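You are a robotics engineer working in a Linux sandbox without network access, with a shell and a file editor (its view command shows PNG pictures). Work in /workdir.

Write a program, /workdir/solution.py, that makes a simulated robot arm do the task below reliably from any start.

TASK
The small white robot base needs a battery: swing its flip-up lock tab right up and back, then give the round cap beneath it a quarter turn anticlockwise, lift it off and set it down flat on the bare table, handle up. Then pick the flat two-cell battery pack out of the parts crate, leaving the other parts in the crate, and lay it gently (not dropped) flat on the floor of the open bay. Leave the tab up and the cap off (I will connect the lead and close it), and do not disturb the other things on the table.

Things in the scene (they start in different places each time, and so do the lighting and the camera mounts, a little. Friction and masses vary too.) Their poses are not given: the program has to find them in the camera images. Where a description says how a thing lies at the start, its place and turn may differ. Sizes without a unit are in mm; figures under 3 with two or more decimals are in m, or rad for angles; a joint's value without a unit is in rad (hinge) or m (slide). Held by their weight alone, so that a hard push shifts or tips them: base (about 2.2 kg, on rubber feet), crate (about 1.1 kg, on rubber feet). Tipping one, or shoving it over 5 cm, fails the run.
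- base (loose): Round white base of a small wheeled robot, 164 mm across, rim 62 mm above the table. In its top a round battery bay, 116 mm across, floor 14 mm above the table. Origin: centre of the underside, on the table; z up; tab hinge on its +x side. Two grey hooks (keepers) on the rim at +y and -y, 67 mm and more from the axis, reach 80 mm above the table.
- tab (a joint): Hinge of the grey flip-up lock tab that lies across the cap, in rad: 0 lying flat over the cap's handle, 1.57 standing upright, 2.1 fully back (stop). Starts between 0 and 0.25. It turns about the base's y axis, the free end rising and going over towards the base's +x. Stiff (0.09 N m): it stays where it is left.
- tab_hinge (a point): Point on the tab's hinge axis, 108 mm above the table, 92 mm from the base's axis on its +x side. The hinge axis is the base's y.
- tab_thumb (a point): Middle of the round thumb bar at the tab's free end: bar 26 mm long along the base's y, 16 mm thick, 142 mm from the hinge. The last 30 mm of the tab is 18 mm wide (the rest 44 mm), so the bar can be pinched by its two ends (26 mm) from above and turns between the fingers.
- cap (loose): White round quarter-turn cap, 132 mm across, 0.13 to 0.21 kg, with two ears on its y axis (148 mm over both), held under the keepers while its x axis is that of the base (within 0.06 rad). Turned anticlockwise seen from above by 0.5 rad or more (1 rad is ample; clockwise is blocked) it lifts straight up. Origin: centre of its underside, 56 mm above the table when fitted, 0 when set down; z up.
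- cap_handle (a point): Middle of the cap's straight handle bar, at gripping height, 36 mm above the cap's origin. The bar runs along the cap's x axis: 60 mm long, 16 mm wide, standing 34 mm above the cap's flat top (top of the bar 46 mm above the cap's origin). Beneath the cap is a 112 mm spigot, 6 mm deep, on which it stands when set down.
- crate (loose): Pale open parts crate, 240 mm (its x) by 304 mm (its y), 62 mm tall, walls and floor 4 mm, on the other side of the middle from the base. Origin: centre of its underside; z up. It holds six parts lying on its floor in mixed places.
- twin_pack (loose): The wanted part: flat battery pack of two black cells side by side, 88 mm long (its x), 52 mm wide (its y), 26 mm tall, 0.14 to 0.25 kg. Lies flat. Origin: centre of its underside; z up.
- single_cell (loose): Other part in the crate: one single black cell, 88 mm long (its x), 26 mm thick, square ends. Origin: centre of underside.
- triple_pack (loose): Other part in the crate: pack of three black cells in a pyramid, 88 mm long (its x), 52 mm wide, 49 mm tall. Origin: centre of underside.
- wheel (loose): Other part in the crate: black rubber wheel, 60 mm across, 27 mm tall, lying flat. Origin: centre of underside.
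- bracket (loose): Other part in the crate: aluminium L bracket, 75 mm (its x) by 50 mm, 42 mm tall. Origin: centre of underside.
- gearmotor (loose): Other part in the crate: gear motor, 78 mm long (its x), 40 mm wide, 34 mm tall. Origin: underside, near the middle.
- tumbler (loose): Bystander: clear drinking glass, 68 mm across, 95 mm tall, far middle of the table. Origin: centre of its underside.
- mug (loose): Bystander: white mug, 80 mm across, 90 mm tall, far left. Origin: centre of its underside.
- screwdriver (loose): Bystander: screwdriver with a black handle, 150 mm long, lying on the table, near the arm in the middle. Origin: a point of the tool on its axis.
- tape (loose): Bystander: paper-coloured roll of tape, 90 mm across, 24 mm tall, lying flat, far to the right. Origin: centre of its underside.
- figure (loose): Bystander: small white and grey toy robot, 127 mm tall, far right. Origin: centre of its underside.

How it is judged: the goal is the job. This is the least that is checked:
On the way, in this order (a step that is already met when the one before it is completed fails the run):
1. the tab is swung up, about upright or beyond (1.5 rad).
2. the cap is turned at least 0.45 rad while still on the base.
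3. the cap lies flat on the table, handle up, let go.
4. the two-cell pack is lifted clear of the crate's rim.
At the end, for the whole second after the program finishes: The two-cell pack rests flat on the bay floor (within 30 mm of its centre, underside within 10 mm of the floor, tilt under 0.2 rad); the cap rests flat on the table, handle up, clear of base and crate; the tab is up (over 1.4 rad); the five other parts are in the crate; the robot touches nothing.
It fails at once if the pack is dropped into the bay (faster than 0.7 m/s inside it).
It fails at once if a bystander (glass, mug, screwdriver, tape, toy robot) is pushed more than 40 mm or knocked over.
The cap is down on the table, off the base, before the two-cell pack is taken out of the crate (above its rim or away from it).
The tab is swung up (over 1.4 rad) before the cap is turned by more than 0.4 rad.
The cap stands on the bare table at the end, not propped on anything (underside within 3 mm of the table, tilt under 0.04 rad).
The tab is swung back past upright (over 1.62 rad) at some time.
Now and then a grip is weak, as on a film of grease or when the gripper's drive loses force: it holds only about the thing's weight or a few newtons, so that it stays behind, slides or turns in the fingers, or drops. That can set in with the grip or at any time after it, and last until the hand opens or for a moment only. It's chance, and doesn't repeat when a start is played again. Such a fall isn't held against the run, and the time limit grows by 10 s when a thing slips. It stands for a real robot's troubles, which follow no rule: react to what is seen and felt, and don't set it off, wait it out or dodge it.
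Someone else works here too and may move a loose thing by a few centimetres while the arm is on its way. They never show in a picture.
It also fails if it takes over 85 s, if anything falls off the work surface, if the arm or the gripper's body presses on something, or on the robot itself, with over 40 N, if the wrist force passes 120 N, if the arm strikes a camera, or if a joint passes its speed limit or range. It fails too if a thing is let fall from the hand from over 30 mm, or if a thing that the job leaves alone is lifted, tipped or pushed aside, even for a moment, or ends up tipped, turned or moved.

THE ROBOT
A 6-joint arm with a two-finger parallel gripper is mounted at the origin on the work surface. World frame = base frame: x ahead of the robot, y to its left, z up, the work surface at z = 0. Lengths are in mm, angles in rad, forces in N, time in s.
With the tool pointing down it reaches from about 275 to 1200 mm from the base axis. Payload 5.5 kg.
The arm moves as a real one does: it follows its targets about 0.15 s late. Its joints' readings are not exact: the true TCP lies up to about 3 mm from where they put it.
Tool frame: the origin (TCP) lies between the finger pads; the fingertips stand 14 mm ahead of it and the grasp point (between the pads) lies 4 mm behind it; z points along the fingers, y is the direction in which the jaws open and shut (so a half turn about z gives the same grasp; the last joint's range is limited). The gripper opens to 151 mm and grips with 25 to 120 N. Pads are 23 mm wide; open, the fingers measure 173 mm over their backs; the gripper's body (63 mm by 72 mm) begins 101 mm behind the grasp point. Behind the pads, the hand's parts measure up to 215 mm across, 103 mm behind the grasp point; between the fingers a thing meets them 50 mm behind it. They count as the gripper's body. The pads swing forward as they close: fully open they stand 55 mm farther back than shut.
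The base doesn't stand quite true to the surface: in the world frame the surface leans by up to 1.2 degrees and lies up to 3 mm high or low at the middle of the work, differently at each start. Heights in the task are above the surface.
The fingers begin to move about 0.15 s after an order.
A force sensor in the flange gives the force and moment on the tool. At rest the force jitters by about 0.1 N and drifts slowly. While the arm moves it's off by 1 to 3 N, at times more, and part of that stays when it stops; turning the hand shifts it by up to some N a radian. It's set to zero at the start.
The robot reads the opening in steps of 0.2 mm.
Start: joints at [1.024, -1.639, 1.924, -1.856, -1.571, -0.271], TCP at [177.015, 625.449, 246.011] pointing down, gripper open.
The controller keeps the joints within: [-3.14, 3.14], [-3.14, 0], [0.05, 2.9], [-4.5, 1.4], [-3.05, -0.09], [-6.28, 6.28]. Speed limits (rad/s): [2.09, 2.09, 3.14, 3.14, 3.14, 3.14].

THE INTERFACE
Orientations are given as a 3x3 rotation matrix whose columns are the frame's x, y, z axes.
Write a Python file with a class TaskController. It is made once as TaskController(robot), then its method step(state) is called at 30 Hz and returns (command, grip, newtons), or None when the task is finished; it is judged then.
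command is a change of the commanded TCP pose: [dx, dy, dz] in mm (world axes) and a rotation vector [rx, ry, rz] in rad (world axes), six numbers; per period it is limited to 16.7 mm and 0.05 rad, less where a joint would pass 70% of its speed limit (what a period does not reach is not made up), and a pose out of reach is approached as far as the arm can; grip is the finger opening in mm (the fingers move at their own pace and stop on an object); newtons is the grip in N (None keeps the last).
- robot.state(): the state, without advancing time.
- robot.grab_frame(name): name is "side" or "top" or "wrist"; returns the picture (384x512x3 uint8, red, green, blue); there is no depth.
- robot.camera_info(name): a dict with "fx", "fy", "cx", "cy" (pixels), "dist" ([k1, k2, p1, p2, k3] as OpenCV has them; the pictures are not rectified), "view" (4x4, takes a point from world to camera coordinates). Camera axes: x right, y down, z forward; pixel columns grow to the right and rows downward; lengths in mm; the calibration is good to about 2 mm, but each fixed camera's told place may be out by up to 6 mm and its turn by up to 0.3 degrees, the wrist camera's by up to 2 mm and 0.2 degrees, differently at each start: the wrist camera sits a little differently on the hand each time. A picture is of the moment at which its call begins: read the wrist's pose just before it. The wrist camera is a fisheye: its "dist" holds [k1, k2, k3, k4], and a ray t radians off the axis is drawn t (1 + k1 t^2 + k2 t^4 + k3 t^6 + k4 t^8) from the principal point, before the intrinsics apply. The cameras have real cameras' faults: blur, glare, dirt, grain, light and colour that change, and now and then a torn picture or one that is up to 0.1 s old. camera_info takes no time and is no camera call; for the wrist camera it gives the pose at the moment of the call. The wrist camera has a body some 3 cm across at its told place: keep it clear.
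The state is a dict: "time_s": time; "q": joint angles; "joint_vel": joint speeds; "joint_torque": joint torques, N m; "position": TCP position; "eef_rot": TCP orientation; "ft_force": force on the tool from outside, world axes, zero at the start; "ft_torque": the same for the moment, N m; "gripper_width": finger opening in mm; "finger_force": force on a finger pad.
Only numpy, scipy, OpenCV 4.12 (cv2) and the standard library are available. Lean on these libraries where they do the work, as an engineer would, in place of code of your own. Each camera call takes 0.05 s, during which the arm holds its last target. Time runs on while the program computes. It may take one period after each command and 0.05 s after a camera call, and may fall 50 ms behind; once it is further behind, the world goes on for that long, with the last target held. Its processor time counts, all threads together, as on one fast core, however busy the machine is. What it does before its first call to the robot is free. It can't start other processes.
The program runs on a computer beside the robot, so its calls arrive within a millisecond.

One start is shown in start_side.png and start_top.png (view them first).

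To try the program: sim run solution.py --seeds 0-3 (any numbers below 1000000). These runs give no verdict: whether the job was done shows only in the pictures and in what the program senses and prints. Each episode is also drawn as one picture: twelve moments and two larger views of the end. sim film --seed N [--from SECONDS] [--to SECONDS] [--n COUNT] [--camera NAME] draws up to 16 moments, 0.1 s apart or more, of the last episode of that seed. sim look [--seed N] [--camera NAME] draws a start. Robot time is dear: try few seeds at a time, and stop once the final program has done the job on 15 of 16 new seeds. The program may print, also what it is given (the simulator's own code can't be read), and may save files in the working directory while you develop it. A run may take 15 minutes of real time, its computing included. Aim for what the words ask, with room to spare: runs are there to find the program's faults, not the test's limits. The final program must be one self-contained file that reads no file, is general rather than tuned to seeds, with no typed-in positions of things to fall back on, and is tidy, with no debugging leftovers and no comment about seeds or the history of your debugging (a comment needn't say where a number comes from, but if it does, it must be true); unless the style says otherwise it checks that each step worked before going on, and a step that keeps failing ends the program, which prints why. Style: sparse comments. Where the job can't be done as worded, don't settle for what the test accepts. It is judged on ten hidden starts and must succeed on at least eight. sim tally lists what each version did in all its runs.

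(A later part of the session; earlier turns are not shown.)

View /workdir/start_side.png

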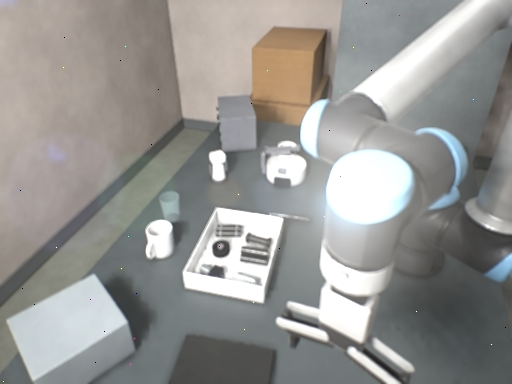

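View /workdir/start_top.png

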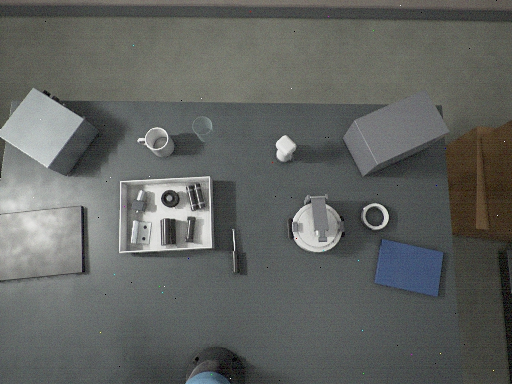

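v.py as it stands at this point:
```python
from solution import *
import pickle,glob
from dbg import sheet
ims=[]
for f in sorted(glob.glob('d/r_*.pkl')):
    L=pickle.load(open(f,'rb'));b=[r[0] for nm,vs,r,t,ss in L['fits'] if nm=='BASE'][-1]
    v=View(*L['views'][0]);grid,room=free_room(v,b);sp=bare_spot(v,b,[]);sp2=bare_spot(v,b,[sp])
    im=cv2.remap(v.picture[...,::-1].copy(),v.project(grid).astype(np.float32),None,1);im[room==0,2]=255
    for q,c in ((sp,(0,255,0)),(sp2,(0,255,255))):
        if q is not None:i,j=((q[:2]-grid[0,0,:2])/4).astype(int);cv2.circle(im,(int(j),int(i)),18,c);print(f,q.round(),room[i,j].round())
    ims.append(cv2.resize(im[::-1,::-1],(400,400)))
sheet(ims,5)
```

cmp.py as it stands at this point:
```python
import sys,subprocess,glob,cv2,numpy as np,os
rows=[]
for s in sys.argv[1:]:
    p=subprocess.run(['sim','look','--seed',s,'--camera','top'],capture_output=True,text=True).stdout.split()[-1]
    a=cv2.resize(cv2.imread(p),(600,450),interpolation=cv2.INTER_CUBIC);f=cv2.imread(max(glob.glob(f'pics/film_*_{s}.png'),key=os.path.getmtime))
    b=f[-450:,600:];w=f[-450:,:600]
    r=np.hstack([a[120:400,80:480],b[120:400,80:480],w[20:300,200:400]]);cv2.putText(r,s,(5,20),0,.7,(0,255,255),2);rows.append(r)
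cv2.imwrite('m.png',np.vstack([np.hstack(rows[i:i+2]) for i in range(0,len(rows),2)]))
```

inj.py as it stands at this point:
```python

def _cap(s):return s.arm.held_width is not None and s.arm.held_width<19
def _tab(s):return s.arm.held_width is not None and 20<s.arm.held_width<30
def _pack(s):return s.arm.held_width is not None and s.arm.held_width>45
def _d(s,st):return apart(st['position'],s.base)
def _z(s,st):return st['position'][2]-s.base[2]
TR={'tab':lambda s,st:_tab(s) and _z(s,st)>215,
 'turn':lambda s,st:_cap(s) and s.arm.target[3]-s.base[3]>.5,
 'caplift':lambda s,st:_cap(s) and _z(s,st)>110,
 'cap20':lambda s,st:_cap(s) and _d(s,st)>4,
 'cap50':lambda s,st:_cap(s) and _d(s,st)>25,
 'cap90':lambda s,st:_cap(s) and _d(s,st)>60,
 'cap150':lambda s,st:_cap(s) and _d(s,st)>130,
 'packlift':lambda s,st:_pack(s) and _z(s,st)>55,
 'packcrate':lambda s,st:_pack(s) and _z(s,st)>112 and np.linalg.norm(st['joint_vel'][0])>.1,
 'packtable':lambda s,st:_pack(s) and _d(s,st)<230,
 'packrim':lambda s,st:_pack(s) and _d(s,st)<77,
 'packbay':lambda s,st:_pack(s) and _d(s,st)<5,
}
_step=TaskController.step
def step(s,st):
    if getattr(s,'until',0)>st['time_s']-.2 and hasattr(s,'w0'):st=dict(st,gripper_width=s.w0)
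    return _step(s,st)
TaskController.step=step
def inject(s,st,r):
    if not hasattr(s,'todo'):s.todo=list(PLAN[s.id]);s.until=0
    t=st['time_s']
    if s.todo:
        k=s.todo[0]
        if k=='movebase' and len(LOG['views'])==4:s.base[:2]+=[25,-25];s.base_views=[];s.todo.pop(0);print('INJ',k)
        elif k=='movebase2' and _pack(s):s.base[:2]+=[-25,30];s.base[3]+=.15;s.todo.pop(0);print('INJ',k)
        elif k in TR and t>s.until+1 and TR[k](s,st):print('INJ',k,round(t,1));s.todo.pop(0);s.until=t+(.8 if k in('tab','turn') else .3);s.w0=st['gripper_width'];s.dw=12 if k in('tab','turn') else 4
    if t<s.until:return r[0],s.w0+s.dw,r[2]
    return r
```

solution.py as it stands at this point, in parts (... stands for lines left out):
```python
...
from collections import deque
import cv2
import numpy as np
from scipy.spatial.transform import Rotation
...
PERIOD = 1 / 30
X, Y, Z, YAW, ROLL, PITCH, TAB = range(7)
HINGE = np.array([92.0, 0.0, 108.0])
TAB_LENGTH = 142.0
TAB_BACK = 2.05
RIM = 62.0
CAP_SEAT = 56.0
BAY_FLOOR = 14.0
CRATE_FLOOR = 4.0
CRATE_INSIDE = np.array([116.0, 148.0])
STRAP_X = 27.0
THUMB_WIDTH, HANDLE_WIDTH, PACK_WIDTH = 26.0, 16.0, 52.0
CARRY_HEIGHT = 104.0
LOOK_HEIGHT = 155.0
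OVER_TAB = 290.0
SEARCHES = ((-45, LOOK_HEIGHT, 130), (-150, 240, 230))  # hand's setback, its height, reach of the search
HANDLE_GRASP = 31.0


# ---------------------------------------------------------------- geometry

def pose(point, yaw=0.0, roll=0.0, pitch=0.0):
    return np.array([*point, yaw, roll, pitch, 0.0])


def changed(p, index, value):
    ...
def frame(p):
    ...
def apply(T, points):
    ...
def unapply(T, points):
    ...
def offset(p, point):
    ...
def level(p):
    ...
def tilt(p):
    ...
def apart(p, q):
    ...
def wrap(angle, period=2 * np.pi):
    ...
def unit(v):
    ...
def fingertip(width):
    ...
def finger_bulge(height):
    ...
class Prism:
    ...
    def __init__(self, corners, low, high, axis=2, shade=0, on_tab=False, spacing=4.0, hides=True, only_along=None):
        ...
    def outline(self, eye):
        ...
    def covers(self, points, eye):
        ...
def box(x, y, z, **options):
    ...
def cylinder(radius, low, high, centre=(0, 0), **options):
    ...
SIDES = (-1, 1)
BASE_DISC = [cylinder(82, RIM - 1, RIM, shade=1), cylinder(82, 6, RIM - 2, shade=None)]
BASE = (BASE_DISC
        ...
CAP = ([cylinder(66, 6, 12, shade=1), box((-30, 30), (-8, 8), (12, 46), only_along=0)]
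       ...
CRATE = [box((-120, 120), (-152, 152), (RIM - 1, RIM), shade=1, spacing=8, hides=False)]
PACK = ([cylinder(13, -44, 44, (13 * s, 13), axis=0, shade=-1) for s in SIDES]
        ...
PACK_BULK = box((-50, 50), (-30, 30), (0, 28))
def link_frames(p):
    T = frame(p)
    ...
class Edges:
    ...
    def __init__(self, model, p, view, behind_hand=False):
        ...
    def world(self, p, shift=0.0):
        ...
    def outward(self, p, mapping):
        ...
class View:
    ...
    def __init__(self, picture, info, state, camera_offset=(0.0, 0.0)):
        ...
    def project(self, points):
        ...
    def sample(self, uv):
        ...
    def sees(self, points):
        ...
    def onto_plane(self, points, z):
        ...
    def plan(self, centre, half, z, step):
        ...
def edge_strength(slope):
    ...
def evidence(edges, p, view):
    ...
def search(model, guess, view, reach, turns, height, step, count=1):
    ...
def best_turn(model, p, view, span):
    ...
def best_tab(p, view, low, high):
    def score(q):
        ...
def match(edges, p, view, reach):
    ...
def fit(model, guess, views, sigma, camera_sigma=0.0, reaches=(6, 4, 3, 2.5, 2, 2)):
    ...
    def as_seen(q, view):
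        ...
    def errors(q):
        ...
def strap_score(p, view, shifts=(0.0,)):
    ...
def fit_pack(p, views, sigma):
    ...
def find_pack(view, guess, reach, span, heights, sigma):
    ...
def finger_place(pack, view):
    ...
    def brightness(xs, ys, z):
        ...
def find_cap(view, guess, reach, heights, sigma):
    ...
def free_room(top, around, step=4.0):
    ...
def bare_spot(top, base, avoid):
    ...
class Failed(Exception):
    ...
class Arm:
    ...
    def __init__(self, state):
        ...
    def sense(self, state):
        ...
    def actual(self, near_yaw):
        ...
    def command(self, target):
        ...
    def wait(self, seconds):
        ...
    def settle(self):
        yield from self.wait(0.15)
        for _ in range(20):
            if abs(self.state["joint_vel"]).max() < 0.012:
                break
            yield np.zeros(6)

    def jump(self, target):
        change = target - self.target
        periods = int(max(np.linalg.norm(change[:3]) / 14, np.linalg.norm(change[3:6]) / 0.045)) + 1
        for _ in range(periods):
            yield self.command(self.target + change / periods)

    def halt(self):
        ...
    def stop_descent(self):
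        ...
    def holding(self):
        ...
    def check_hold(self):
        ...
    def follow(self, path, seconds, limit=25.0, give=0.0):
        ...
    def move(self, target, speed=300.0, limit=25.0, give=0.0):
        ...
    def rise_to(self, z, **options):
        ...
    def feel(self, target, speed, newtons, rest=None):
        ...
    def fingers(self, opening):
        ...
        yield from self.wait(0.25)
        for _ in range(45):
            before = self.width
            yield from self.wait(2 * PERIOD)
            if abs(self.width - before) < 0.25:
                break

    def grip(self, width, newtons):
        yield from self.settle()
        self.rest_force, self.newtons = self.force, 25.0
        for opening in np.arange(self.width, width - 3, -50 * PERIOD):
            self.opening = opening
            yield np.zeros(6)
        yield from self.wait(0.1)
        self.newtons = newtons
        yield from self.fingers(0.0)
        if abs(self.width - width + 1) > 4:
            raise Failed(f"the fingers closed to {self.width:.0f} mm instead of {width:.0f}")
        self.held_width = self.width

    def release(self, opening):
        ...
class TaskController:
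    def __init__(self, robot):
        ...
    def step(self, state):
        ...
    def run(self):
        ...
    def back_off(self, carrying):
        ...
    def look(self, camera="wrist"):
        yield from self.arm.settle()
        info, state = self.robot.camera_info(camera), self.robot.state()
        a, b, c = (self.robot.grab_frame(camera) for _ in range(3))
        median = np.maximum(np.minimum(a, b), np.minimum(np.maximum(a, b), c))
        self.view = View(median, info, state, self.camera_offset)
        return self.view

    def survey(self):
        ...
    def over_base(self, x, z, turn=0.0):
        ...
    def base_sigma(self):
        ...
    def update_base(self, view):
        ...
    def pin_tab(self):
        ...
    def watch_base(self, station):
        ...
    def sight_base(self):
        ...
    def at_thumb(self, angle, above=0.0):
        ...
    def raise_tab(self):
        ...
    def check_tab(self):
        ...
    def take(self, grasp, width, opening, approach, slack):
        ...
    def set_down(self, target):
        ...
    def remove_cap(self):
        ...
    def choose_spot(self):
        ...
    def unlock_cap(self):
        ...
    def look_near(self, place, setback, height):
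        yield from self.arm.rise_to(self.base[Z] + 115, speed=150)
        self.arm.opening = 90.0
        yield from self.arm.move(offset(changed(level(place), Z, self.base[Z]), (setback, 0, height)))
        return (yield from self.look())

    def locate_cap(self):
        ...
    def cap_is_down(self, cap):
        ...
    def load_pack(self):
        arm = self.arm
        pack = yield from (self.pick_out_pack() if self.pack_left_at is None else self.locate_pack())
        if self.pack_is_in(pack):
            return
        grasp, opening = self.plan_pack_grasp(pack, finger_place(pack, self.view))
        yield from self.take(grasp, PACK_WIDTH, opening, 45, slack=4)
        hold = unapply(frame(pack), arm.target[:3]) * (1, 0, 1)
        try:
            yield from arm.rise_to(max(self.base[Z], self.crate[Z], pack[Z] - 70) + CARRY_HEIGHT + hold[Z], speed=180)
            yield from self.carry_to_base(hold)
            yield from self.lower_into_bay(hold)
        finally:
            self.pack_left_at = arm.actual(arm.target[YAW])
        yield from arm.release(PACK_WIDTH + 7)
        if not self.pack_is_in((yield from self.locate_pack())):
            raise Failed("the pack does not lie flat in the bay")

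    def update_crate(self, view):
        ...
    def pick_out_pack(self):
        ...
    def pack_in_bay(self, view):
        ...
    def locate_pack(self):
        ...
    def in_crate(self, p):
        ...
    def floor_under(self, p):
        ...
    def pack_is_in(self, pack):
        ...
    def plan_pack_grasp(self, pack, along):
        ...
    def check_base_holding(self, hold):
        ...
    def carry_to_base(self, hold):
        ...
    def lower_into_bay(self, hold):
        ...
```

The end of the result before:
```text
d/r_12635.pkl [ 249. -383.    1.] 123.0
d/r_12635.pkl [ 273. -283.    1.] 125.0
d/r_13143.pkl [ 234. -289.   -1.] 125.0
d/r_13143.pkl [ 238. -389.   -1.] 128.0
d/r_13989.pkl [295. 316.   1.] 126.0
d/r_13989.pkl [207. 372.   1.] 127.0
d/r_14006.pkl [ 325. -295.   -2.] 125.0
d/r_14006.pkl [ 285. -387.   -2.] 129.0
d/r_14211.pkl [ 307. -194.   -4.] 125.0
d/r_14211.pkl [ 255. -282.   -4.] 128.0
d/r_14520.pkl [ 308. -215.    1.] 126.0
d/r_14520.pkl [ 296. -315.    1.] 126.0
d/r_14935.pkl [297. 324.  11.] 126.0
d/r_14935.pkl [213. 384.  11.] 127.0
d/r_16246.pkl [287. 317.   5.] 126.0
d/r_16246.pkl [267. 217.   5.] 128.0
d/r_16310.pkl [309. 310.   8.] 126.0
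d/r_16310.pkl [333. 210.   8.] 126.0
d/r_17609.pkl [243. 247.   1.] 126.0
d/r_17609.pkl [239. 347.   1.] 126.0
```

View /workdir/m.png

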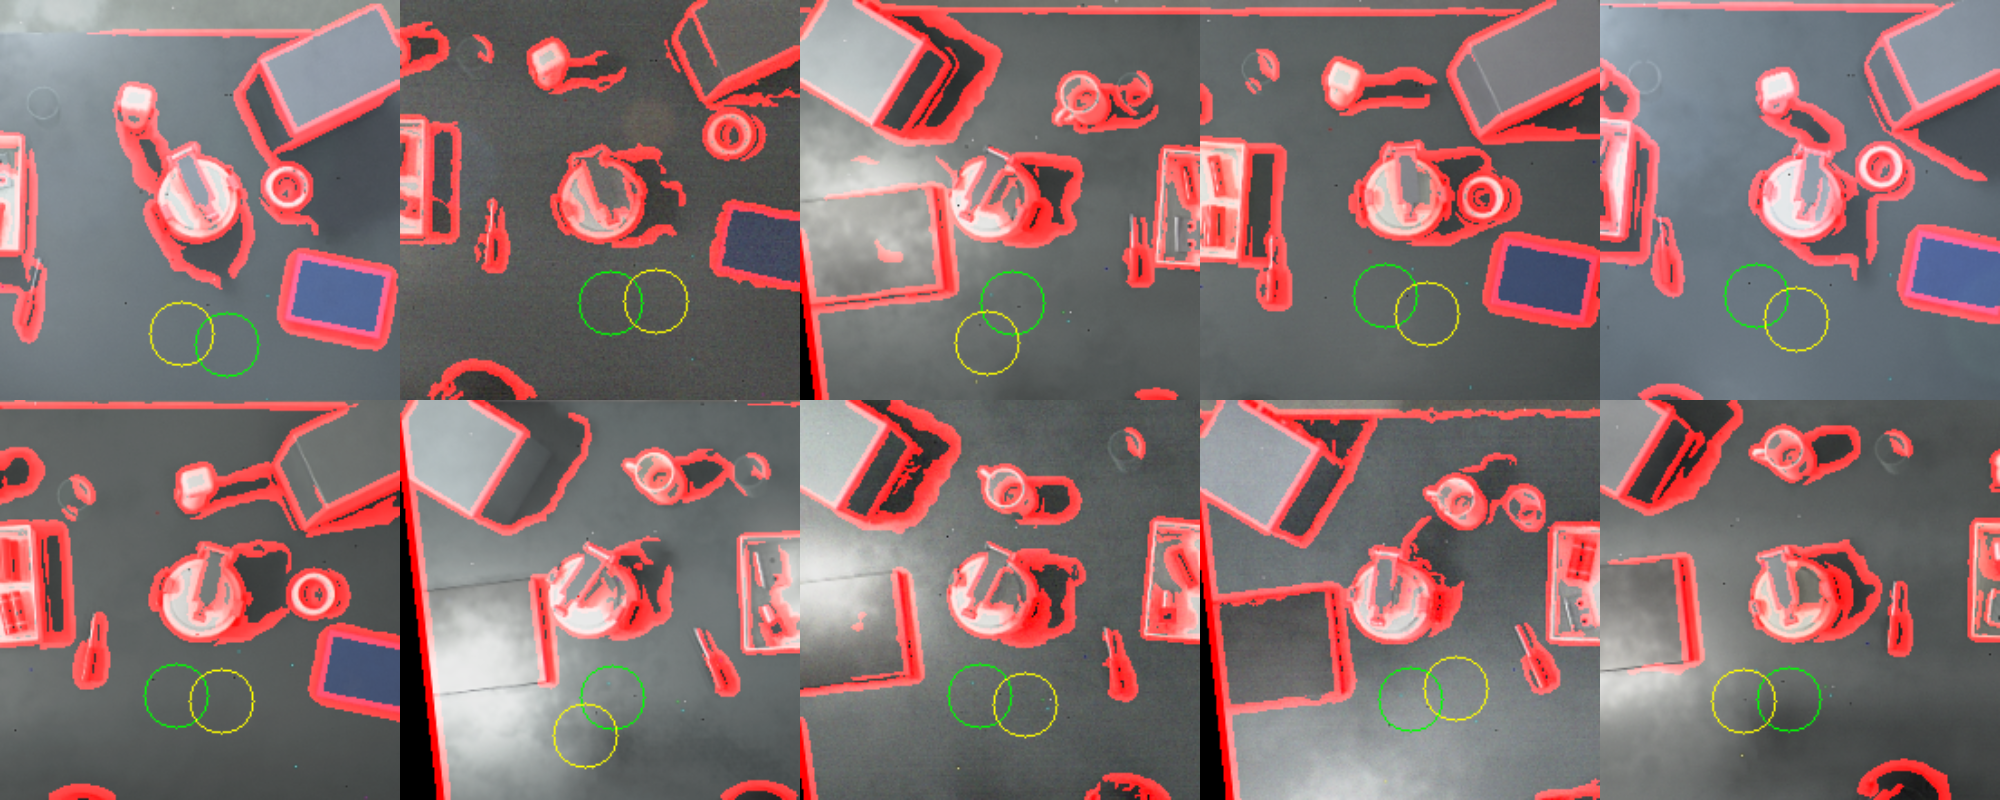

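```bash
cd /workdir; cat > v.py <<'E'
import pickle,glob,numpy as np
np.set_printoptions(precision=2,suppress=True,linewidth=170)
for f in sorted(glob.glob('d/r_*.pkl')):
    L=pickle.load(open(f,'rb'));T=np.array(L['tr']);e=[]
    for a in L['views']:
        st=a[2];i=np.searchsorted(T[:,0],st['time_s']-1e-3)-1;R=st['eef_rot']
        e.append((np.linalg.norm(T[i,4:7]-st['position']),abs((T[i,7]-np.arctan2(R[1,0],R[0,0])+np.pi)%(2*np.pi)-np.pi)*100))
    e=np.array(e[1:]);print(f,e[:,0],e[:,1].max().round(2))
E
python3 v.py
```

```text
d/r_12635.pkl [0.43 0.43 0.05 0.27 0.28 0.23 0.37 0.2  0.36 0.3  0.49 0.15 0.43 0.59 0.38 0.51] 0.14
d/r_13143.pkl [0.46 0.45 0.04 0.28 0.25] 0.16
d/r_13989.pkl [0.45 0.44 0.06 0.37 0.52 0.27 0.37 0.22 0.27 0.28 0.43 0.25 0.61 0.5  0.56] 0.08
d/r_14006.pkl [0.24 0.63 0.04 0.28 0.56 0.35 0.5  0.32 0.28 0.26 0.16 0.42 0.65 0.4  0.28 0.26] 0.1
d/r_14211.pkl [0.31 0.35 0.06 0.33 0.39 0.2  0.49 0.57 0.29 0.21 0.3  0.47 0.4  0.49 0.76 0.41] 0.14
d/r_14520.pkl [0.33 0.41 0.02 0.23 0.61 0.25 0.5  0.07 0.09 0.5  0.44 0.49 0.44 0.34] 0.14
d/r_14935.pkl [0.35 0.43 0.03 0.34 0.51 0.37 0.51 0.38 0.45 0.45 0.32 0.44 0.53 0.64 0.52] 0.1
d/r_16246.pkl [0.4  0.41 0.06 0.22 0.51 0.23 0.29 0.43 0.46 0.27 0.5  0.2  0.52 0.37] 0.13
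d/r_16310.pkl [0.47 0.44 0.04 0.37 0.49 0.38 0.28 0.3  0.3  0.39 0.42 0.44] 0.11
d/r_17609.pkl [0.25 0.28 0.05 0.33 0.6  0.22 0.25 0.18 0.44 0.4  0.56 0.4 ] 0.09
```

```bash
cd /workdir; cat > e7.py <<'E'
exec(open('ed.py').read())
rep('''    def jump(self''','''    def resync(self):
        """For a free hand at rest: adopts the true pose if the controller has cut a command short."""
        here = self.actual(self.target[YAW])
        if np.linalg.norm((here - self.target)[:3]) > 2.5 or abs(here - self.target)[3:6].max() > 0.01:
            self.target = here

    def jump(self''')
rep("        yield from self.arm.settle()\n        info, state","        yield from self.arm.settle()\n        self.arm.resync()\n        info, state")
rep('''        yield from self.arm.move(offset(changed(level(place), Z, self.base[Z]), (setback, 0, height)))
''','''        station = offset(changed(level(place), Z, self.base[Z]), (setback, 0, height))
        station[:2] *= max(1.0, MIN_REACH / np.linalg.norm(station[:2]))
        yield from self.arm.move(station)
''')
rep("HANDLE_GRASP = 31.0\n","HANDLE_GRASP = 31.0\nMIN_REACH = 310.0\n")
rep("> 340) &","> MIN_REACH + 40) &")
open('solution.py','w').write(s)
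E
python3 e7.py; awk 'length>120{print FILENAME": "FNR}' solution.py
sed -i "s/^ 'packlift'/ 'packstay':lambda s,st:_pack(s),\n 'packlift'/; s/(.8 if k in('tab','turn') else .3)/(.8 if k in('tab','turn') else .25 if k=='packstay' else .3)/" inj.py
(cat solution.py dev_tail.py inj.py; echo "PLAN={'13143':['packstay'],'16310':['turn','packstay']}") > devi.py; sim run devi.py --seeds 115,6
```

```text
seed 115: ran (57.85 s, 1.87 s of it while the program computed)
  peaks (forces smoothed over 0.04 s; joint_speed as a share of its limit): {'wrist_N': 10.68, 'joint_speed': 0.7}
  printed:
    id 13143
    down at 1.4
    cap in hand [ -0.99   0.11 -30.79] felt z 1.4
    cap in hand [ -0.99   0.11 -30.79] felt z 1.4
    along 0 pack in crate [-53.2    1.13   2.85] 0.19 grasp [ 0.    0.   13.66  0.    0.    0.    0.  ] 62.0
    INJ packstay 38.8
    39.3 s, putting the pack in: the grip slipped (opening 42 mm)
    along 0 pack in crate [-53.54   2.05   2.8 ] 0.19 grasp [ 0.    0.   13.66  0.    0.    0.    0.  ] 62.0
    down at -0.9
    pack in base [-1.13  1.36 13.62] [-0.    0.01  0.  ]
    pack in base [-1.13  1.36 13.62] [-0.    0.01  0.  ]
    Done: the pack lies in the bay, the tab is up and the cap is on the table.
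    cam [0.05 0.42]
seed 6: ran (60.43 s, 1.66 s of it while the program computed)
  peaks (forces smoothed over 0.04 s; joint_speed as a share of its limit): {'wrist_N': 12.93, 'joint_speed': 0.45}
  printed:
    id 16310
    INJ turn 21.8
    22.8 s, taking the cap off: the grip slipped (opening 21 mm)
    down at 2.6
    cap in hand [ -0.64  -0.82 -30.22] felt z 2.6
    cap in hand [ -0.64  -0.82 -30.22] felt z 2.6
    along 0 pack in crate [55.35 94.38  3.27] -0.16 grasp [-0.09 -0.43 16.63  0.    0.12  0.    0.  ] 59.0
    INJ packstay 43.1
    43.6 s, putting the pack in: the grip slipped (opening 42 mm)
    along 0 pack in crate [55.21 94.8   3.51] -0.17 grasp [-0.09 -0.43 16.63  0.    0.12  0.    0.  ] 59.0
    down at 7.2
    pack in base [ 0.5  -3.55 13.54] [-0.01 -0.   -0.01]
    pack in base [ 0.5  -3.55 13.54] [-0.01 -0.   -0.01]
    Done: the pack lies in the bay, the tab is up and the cap is on the table.
    cam [1.39 0.08]
seed 6 drawn, picture: /workdir/pics/film_45_6.png
seed 115 drawn, picture: /workdir/pics/film_45_115.png
2 run
```

```bash
cd /workdir; cat > e8.py <<'E'
exec(open('ed.py').read())
rep('''        for opening in np.arange(self.width, width - 3, -50 * PERIOD):
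            self.opening = opening
            yield np.zeros(6)
''','''        yield from self.ease_fingers(width - 3, 50)
''')
rep('''    def grip(self''','''    def ease_fingers(self, opening, speed):
        for value in np.linspace(self.width, opening, int(abs(opening - self.width) / speed / PERIOD) + 2):
            self.opening = value
            yield np.zeros(6)

    def grip(self''')
rep("        yield from arm.release(PACK_WIDTH + 7)\n","        yield from arm.ease_fingers(PACK_WIDTH + 2, 6)\n        yield from arm.release(PACK_WIDTH + 7)\n")
open('solution.py','w').write(s)
E
python3 e8.py; sim run solution.py --seeds 200-207 | grep -v 'drawn\|printed'; python3 cmp.py 200 201 202 203 204 205 206 207
```

View /workdir/m.png

```text
seed 200: ran (51.28 s, 1.43 s of it while the program computed)
  peaks (forces smoothed over 0.04 s; joint_speed as a share of its limit): {'wrist_N': 14.92, 'joint_speed': 0.59}
    Done: the pack lies in the bay, the tab is up and the cap is on the table.
seed 201: ran (49.57 s, 1.22 s of it while the program computed)
  peaks (forces smoothed over 0.04 s; joint_speed as a share of its limit): {'wrist_N': 26.02, 'joint_speed': 0.45}
    Done: the pack lies in the bay, the tab is up and the cap is on the table.
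seed 202: ran (49.28 s, 1.27 s of it while the program computed)
  peaks (forces smoothed over 0.04 s; joint_speed as a share of its limit): {'wrist_N': 12.68, 'joint_speed': 0.47}
    Done: the pack lies in the bay, the tab is up and the cap is on the table.
seed 203: ran (49.14 s, 1.29 s of it while the program computed)
  peaks (forces smoothed over 0.04 s; joint_speed as a share of its limit): {'wrist_N': 13.1, 'joint_speed': 0.47}
    Done: the pack lies in the bay, the tab is up and the cap is on the table.
seed 204: ran (49.58 s, 1.23 s of it while the program computed)
  peaks (forces smoothed over 0.04 s; joint_speed as a share of its limit): {'wrist_N': 18.4, 'joint_speed': 0.58}
    Done: the pack lies in the bay, the tab is up and the cap is on the table.
seed 205: ran (49.67 s, 1.15 s of it while the program computed)
  peaks (forces smoothed over 0.04 s; joint_speed as a share of its limit): {'wrist_N': 17.05, 'joint_speed': 0.54}
    Done: the pack lies in the bay, the tab is up and the cap is on the table.
seed 206: ran (49.54 s, 1.26 s of it while the program computed)
  peaks (forces smoothed over 0.04 s; joint_speed as a share of its limit): {'wrist_N': 12.43, 'joint_speed': 0.45}
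    Done: the pack lies in the bay, the tab is up and the cap is on the table.
seed 207: ran (48.44 s, 1.32 s of it while the program computed)
  peaks (forces smoothed over 0.04 s; joint_speed as a share of its limit): {'wrist_N': 11.94, 'joint_speed': 0.51}
    Done: the pack lies in the bay, the tab is up and the cap is on the table.
8 run
```

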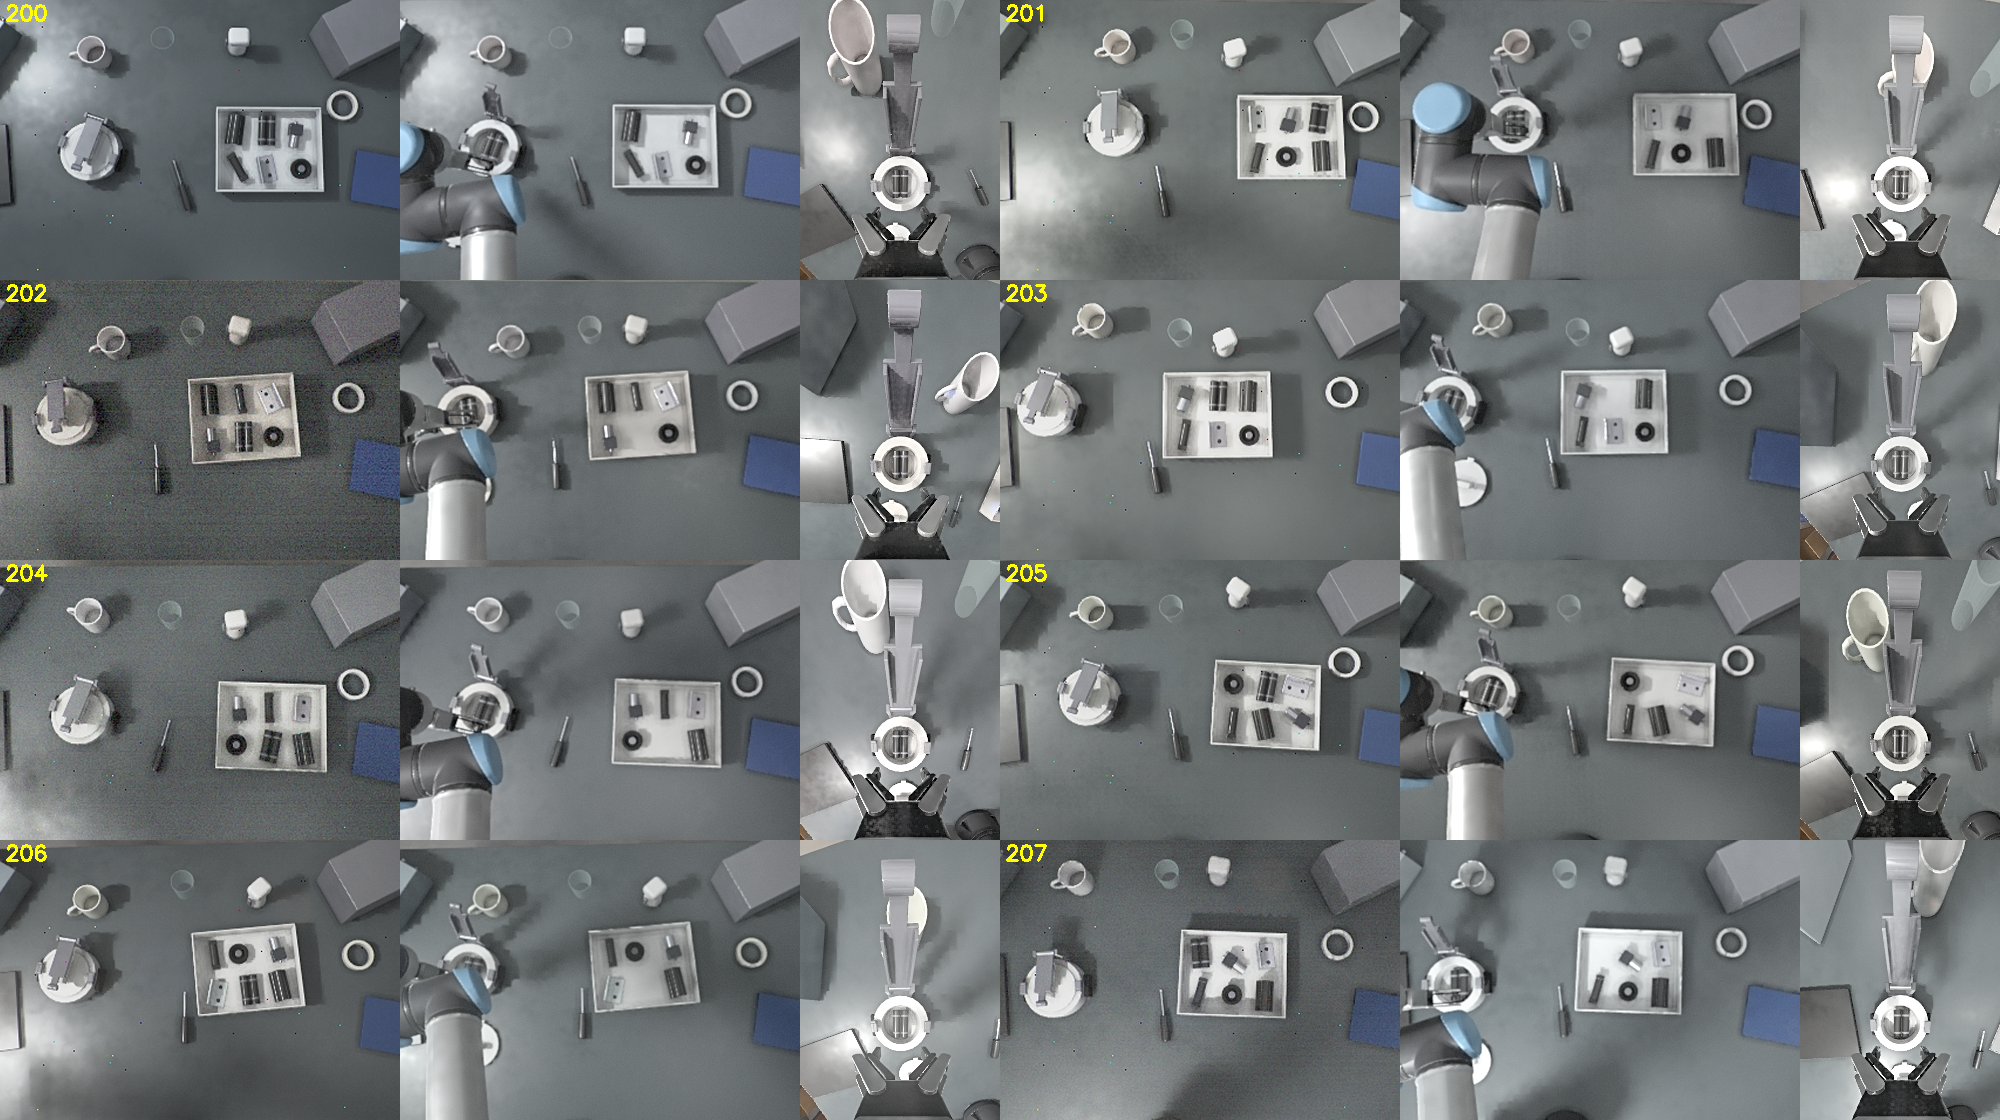

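```bash
cd /workdir; sim run solution.py --seeds 208-215 | grep -v 'drawn\|printed'; python3 cmp.py 208 209 210 211 212 213 214 215
```

View /workdir/m.png

```text
seed 208: ran (49.02 s, 1.2 s of it while the program computed)
  peaks (forces smoothed over 0.04 s; joint_speed as a share of its limit): {'wrist_N': 14.07, 'joint_speed': 0.5}
    Done: the pack lies in the bay, the tab is up and the cap is on the table.
seed 209: ran (51.72 s, 1.33 s of it while the program computed)
  peaks (forces smoothed over 0.04 s; joint_speed as a share of its limit): {'wrist_N': 8.78, 'joint_speed': 0.66}
    Done: the pack lies in the bay, the tab is up and the cap is on the table.
seed 210: ran (51.56 s, 1.24 s of it while the program computed)
  peaks (forces smoothed over 0.04 s; joint_speed as a share of its limit): {'wrist_N': 11.0, 'joint_speed': 0.68}
    Done: the pack lies in the bay, the tab is up and the cap is on the table.
seed 211: ran (49.78 s, 1.23 s of it while the program computed)
  peaks (forces smoothed over 0.04 s; joint_speed as a share of its limit): {'wrist_N': 11.31, 'joint_speed': 0.47}
    Done: the pack lies in the bay, the tab is up and the cap is on the table.
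seed 212: ran (51.23 s, 0.98 s of it while the program computed)
  peaks (forces smoothed over 0.04 s; joint_speed as a share of its limit): {'wrist_N': 10.76, 'joint_speed': 0.68}
    Done: the pack lies in the bay, the tab is up and the cap is on the table.
seed 213: ran (50.85 s, 1.2 s of it while the program computed)
  peaks (forces smoothed over 0.04 s; joint_speed as a share of its limit): {'wrist_N': 10.17, 'joint_speed': 0.69}
    Done: the pack lies in the bay, the tab is up and the cap is on the table.
seed 214: ran (50.15 s, 1.1 s of it while the program computed)
  peaks (forces smoothed over 0.04 s; joint_speed as a share of its limit): {'wrist_N': 25.95, 'joint_speed': 0.46}
    Done: the pack lies in the bay, the tab is up and the cap is on the table.
seed 215: ran (49.89 s, 1.48 s of it while the program computed)
  peaks (forces smoothed over 0.04 s; joint_speed as a share of its limit): {'wrist_N': 11.57, 'joint_speed': 0.5}
    Done: the pack lies in the bay, the tab is up and the cap is on the table.
8 run
```

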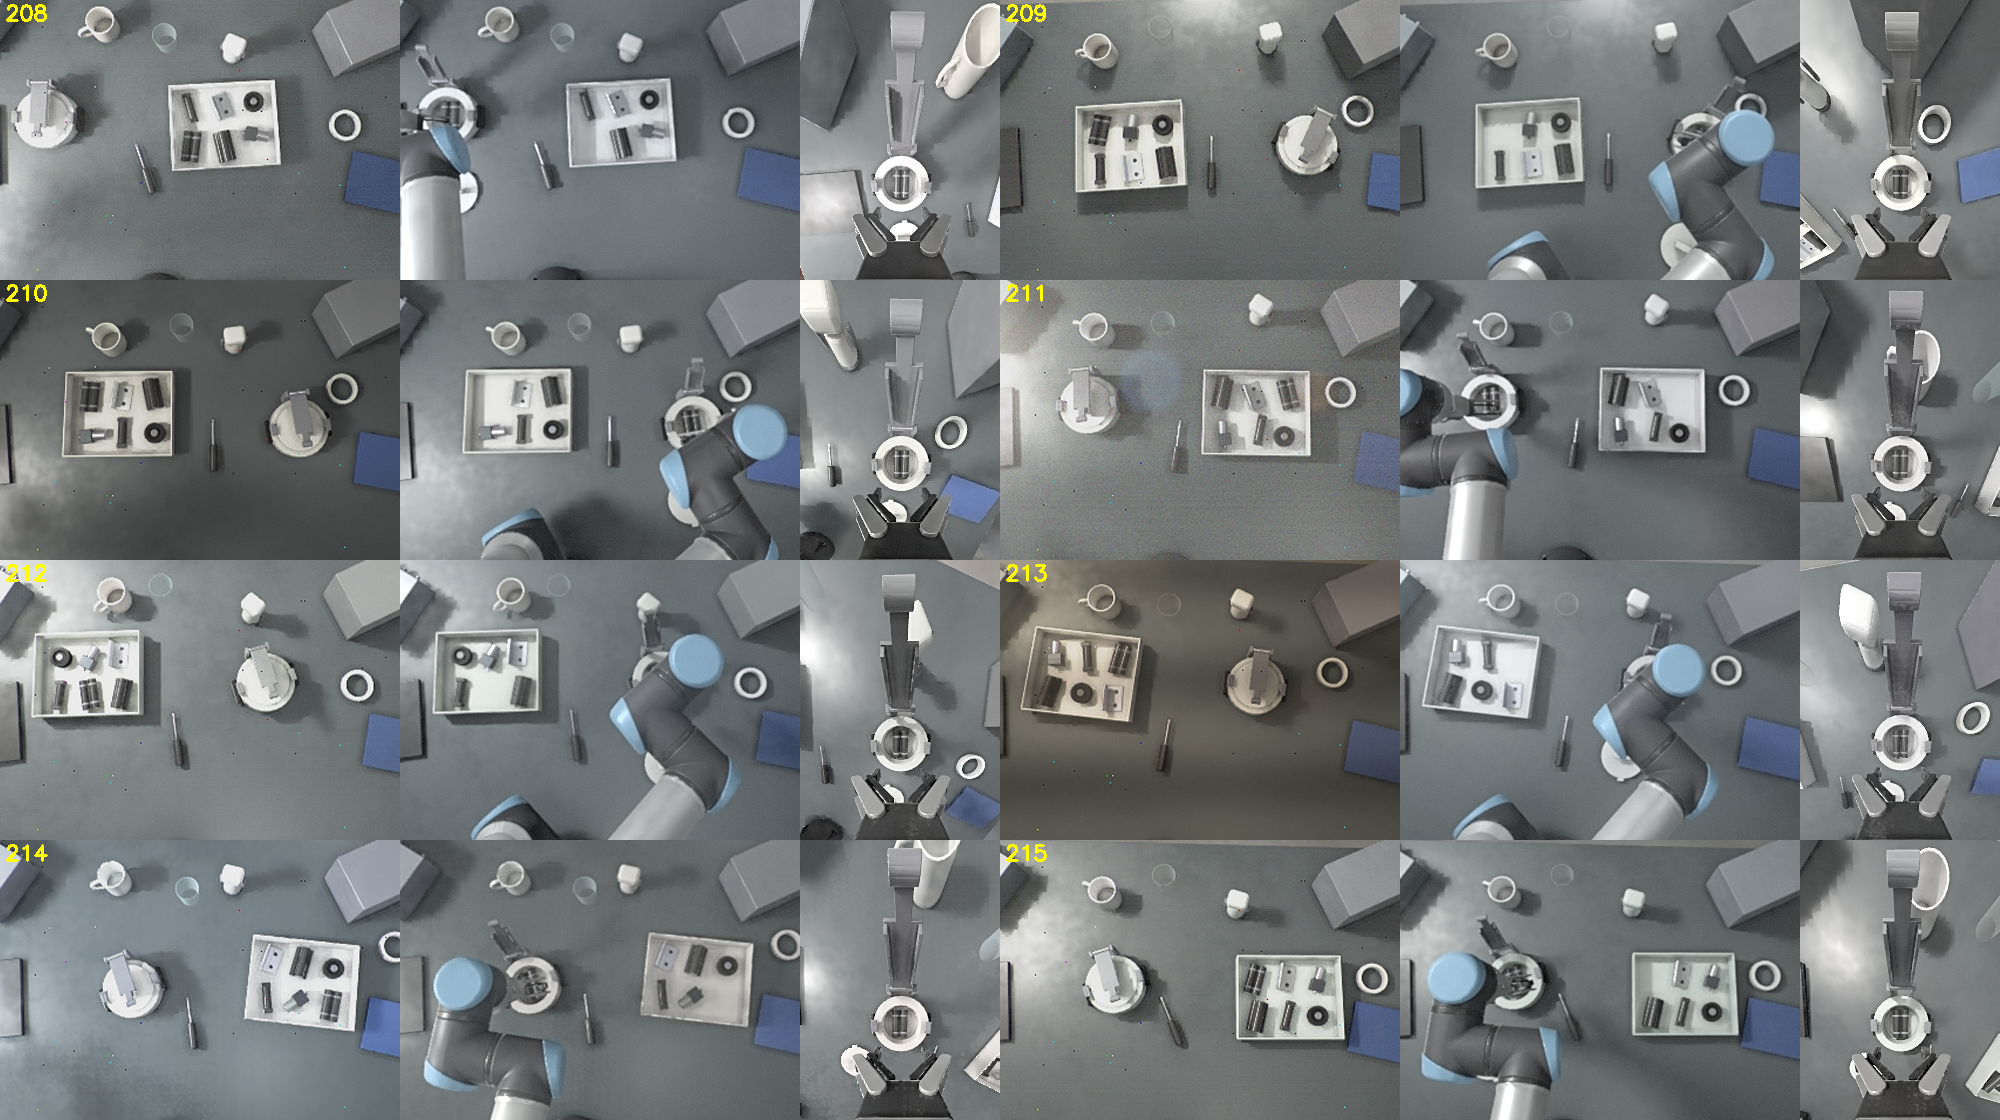

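```bash
cd /workdir; sim tally | tail -40; grep -n 'open(\|pickle\|seed\|^import\|^from' solution.py; mkdir -p dev; mv *.py m.png m2.png d dev/; mv dev/solution.py .; rm -rf __pycache__; ls; sim tally solution.py | tail -8
```

```text
version 1, p0.py: 2 runs, on seeds 0-1; peak wrist force 0 N, highest fall 0 mm, largest shift of a thing to be left alone 0 mm
version 2, p1.py: 2 runs, on seeds 0-1; peak wrist force 120 N, highest fall 0 mm, largest shift of a thing to be left alone 0 mm
version 3, p2.py: 3 runs, on seeds 0-2; peak wrist force 62 N, highest fall 0 mm, largest shift of a thing to be left alone 0 mm
version 4, dev.py: 4 runs, on seeds 0-3; peak wrist force 25 N, highest fall 0 mm, largest shift of a thing to be left alone 0 mm
version 5, dev.py: 6 runs, on seeds 2,4-8; peak wrist force 18 N, highest fall 0 mm, largest shift of a thing to be left alone 0 mm
version 6, devi.py: 4 runs, on seeds 0-3; peak wrist force 90 N, highest fall 74 mm, largest shift of a thing to be left alone 0 mm
version 7, devi.py: 5 runs, on seeds 2,4-7; peak wrist force 32 N, highest fall 63 mm, largest shift of a thing to be left alone 0 mm
version 8, solution.py: 16 runs, on seeds 100-115; peak wrist force 111 N, highest fall 2 mm, largest shift of a thing to be left alone 0 mm
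version 9, dev.py: 1 runs, on seeds 115; peak wrist force 7 N, highest fall 0 mm, largest shift of a thing to be left alone 0 mm
version 10, devi.py: 2 runs, on seeds 6,115; peak wrist force 13 N, highest fall 1 mm, largest shift of a thing to be left alone 0 mm
version 11, solution.py as it stands: 16 runs, on seeds 200-215; peak wrist force 26 N, highest fall 0 mm, largest shift of a thing to be left alone 0 mm
7:from collections import deque
9:import cv2
10:import numpy as np
11:from scipy.spatial.transform import Rotation
dev
pics
solution.py
start_side.png
start_top.png
version 4, dev.py: 4 runs, on seeds 0-3; peak wrist force 25 N, highest fall 0 mm, largest shift of a thing to be left alone 0 mm
version 5, dev.py: 6 runs, on seeds 2,4-8; peak wrist force 18 N, highest fall 0 mm, largest shift of a thing to be left alone 0 mm
version 6, devi.py: 4 runs, on seeds 0-3; peak wrist force 90 N, highest fall 74 mm, largest shift of a thing to be left alone 0 mm
version 7, devi.py: 5 runs, on seeds 2,4-7; peak wrist force 32 N, highest fall 63 mm, largest shift of a thing to be left alone 0 mm
version 8, solution.py: 16 runs, on seeds 100-115; peak wrist force 111 N, highest fall 2 mm, largest shift of a thing to be left alone 0 mm
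version 9, dev.py: 1 runs, on seeds 115; peak wrist force 7 N, highest fall 0 mm, largest shift of a thing to be left alone 0 mm
version 10, devi.py: 2 runs, on seeds 6,115; peak wrist force 13 N, highest fall 1 mm, largest shift of a thing to be left alone 0 mm
version 11, solution.py as it stands: 16 runs, on seeds 200-215; peak wrist force 26 N, highest fall 0 mm, largest shift of a thing to be left alone 0 mm
```

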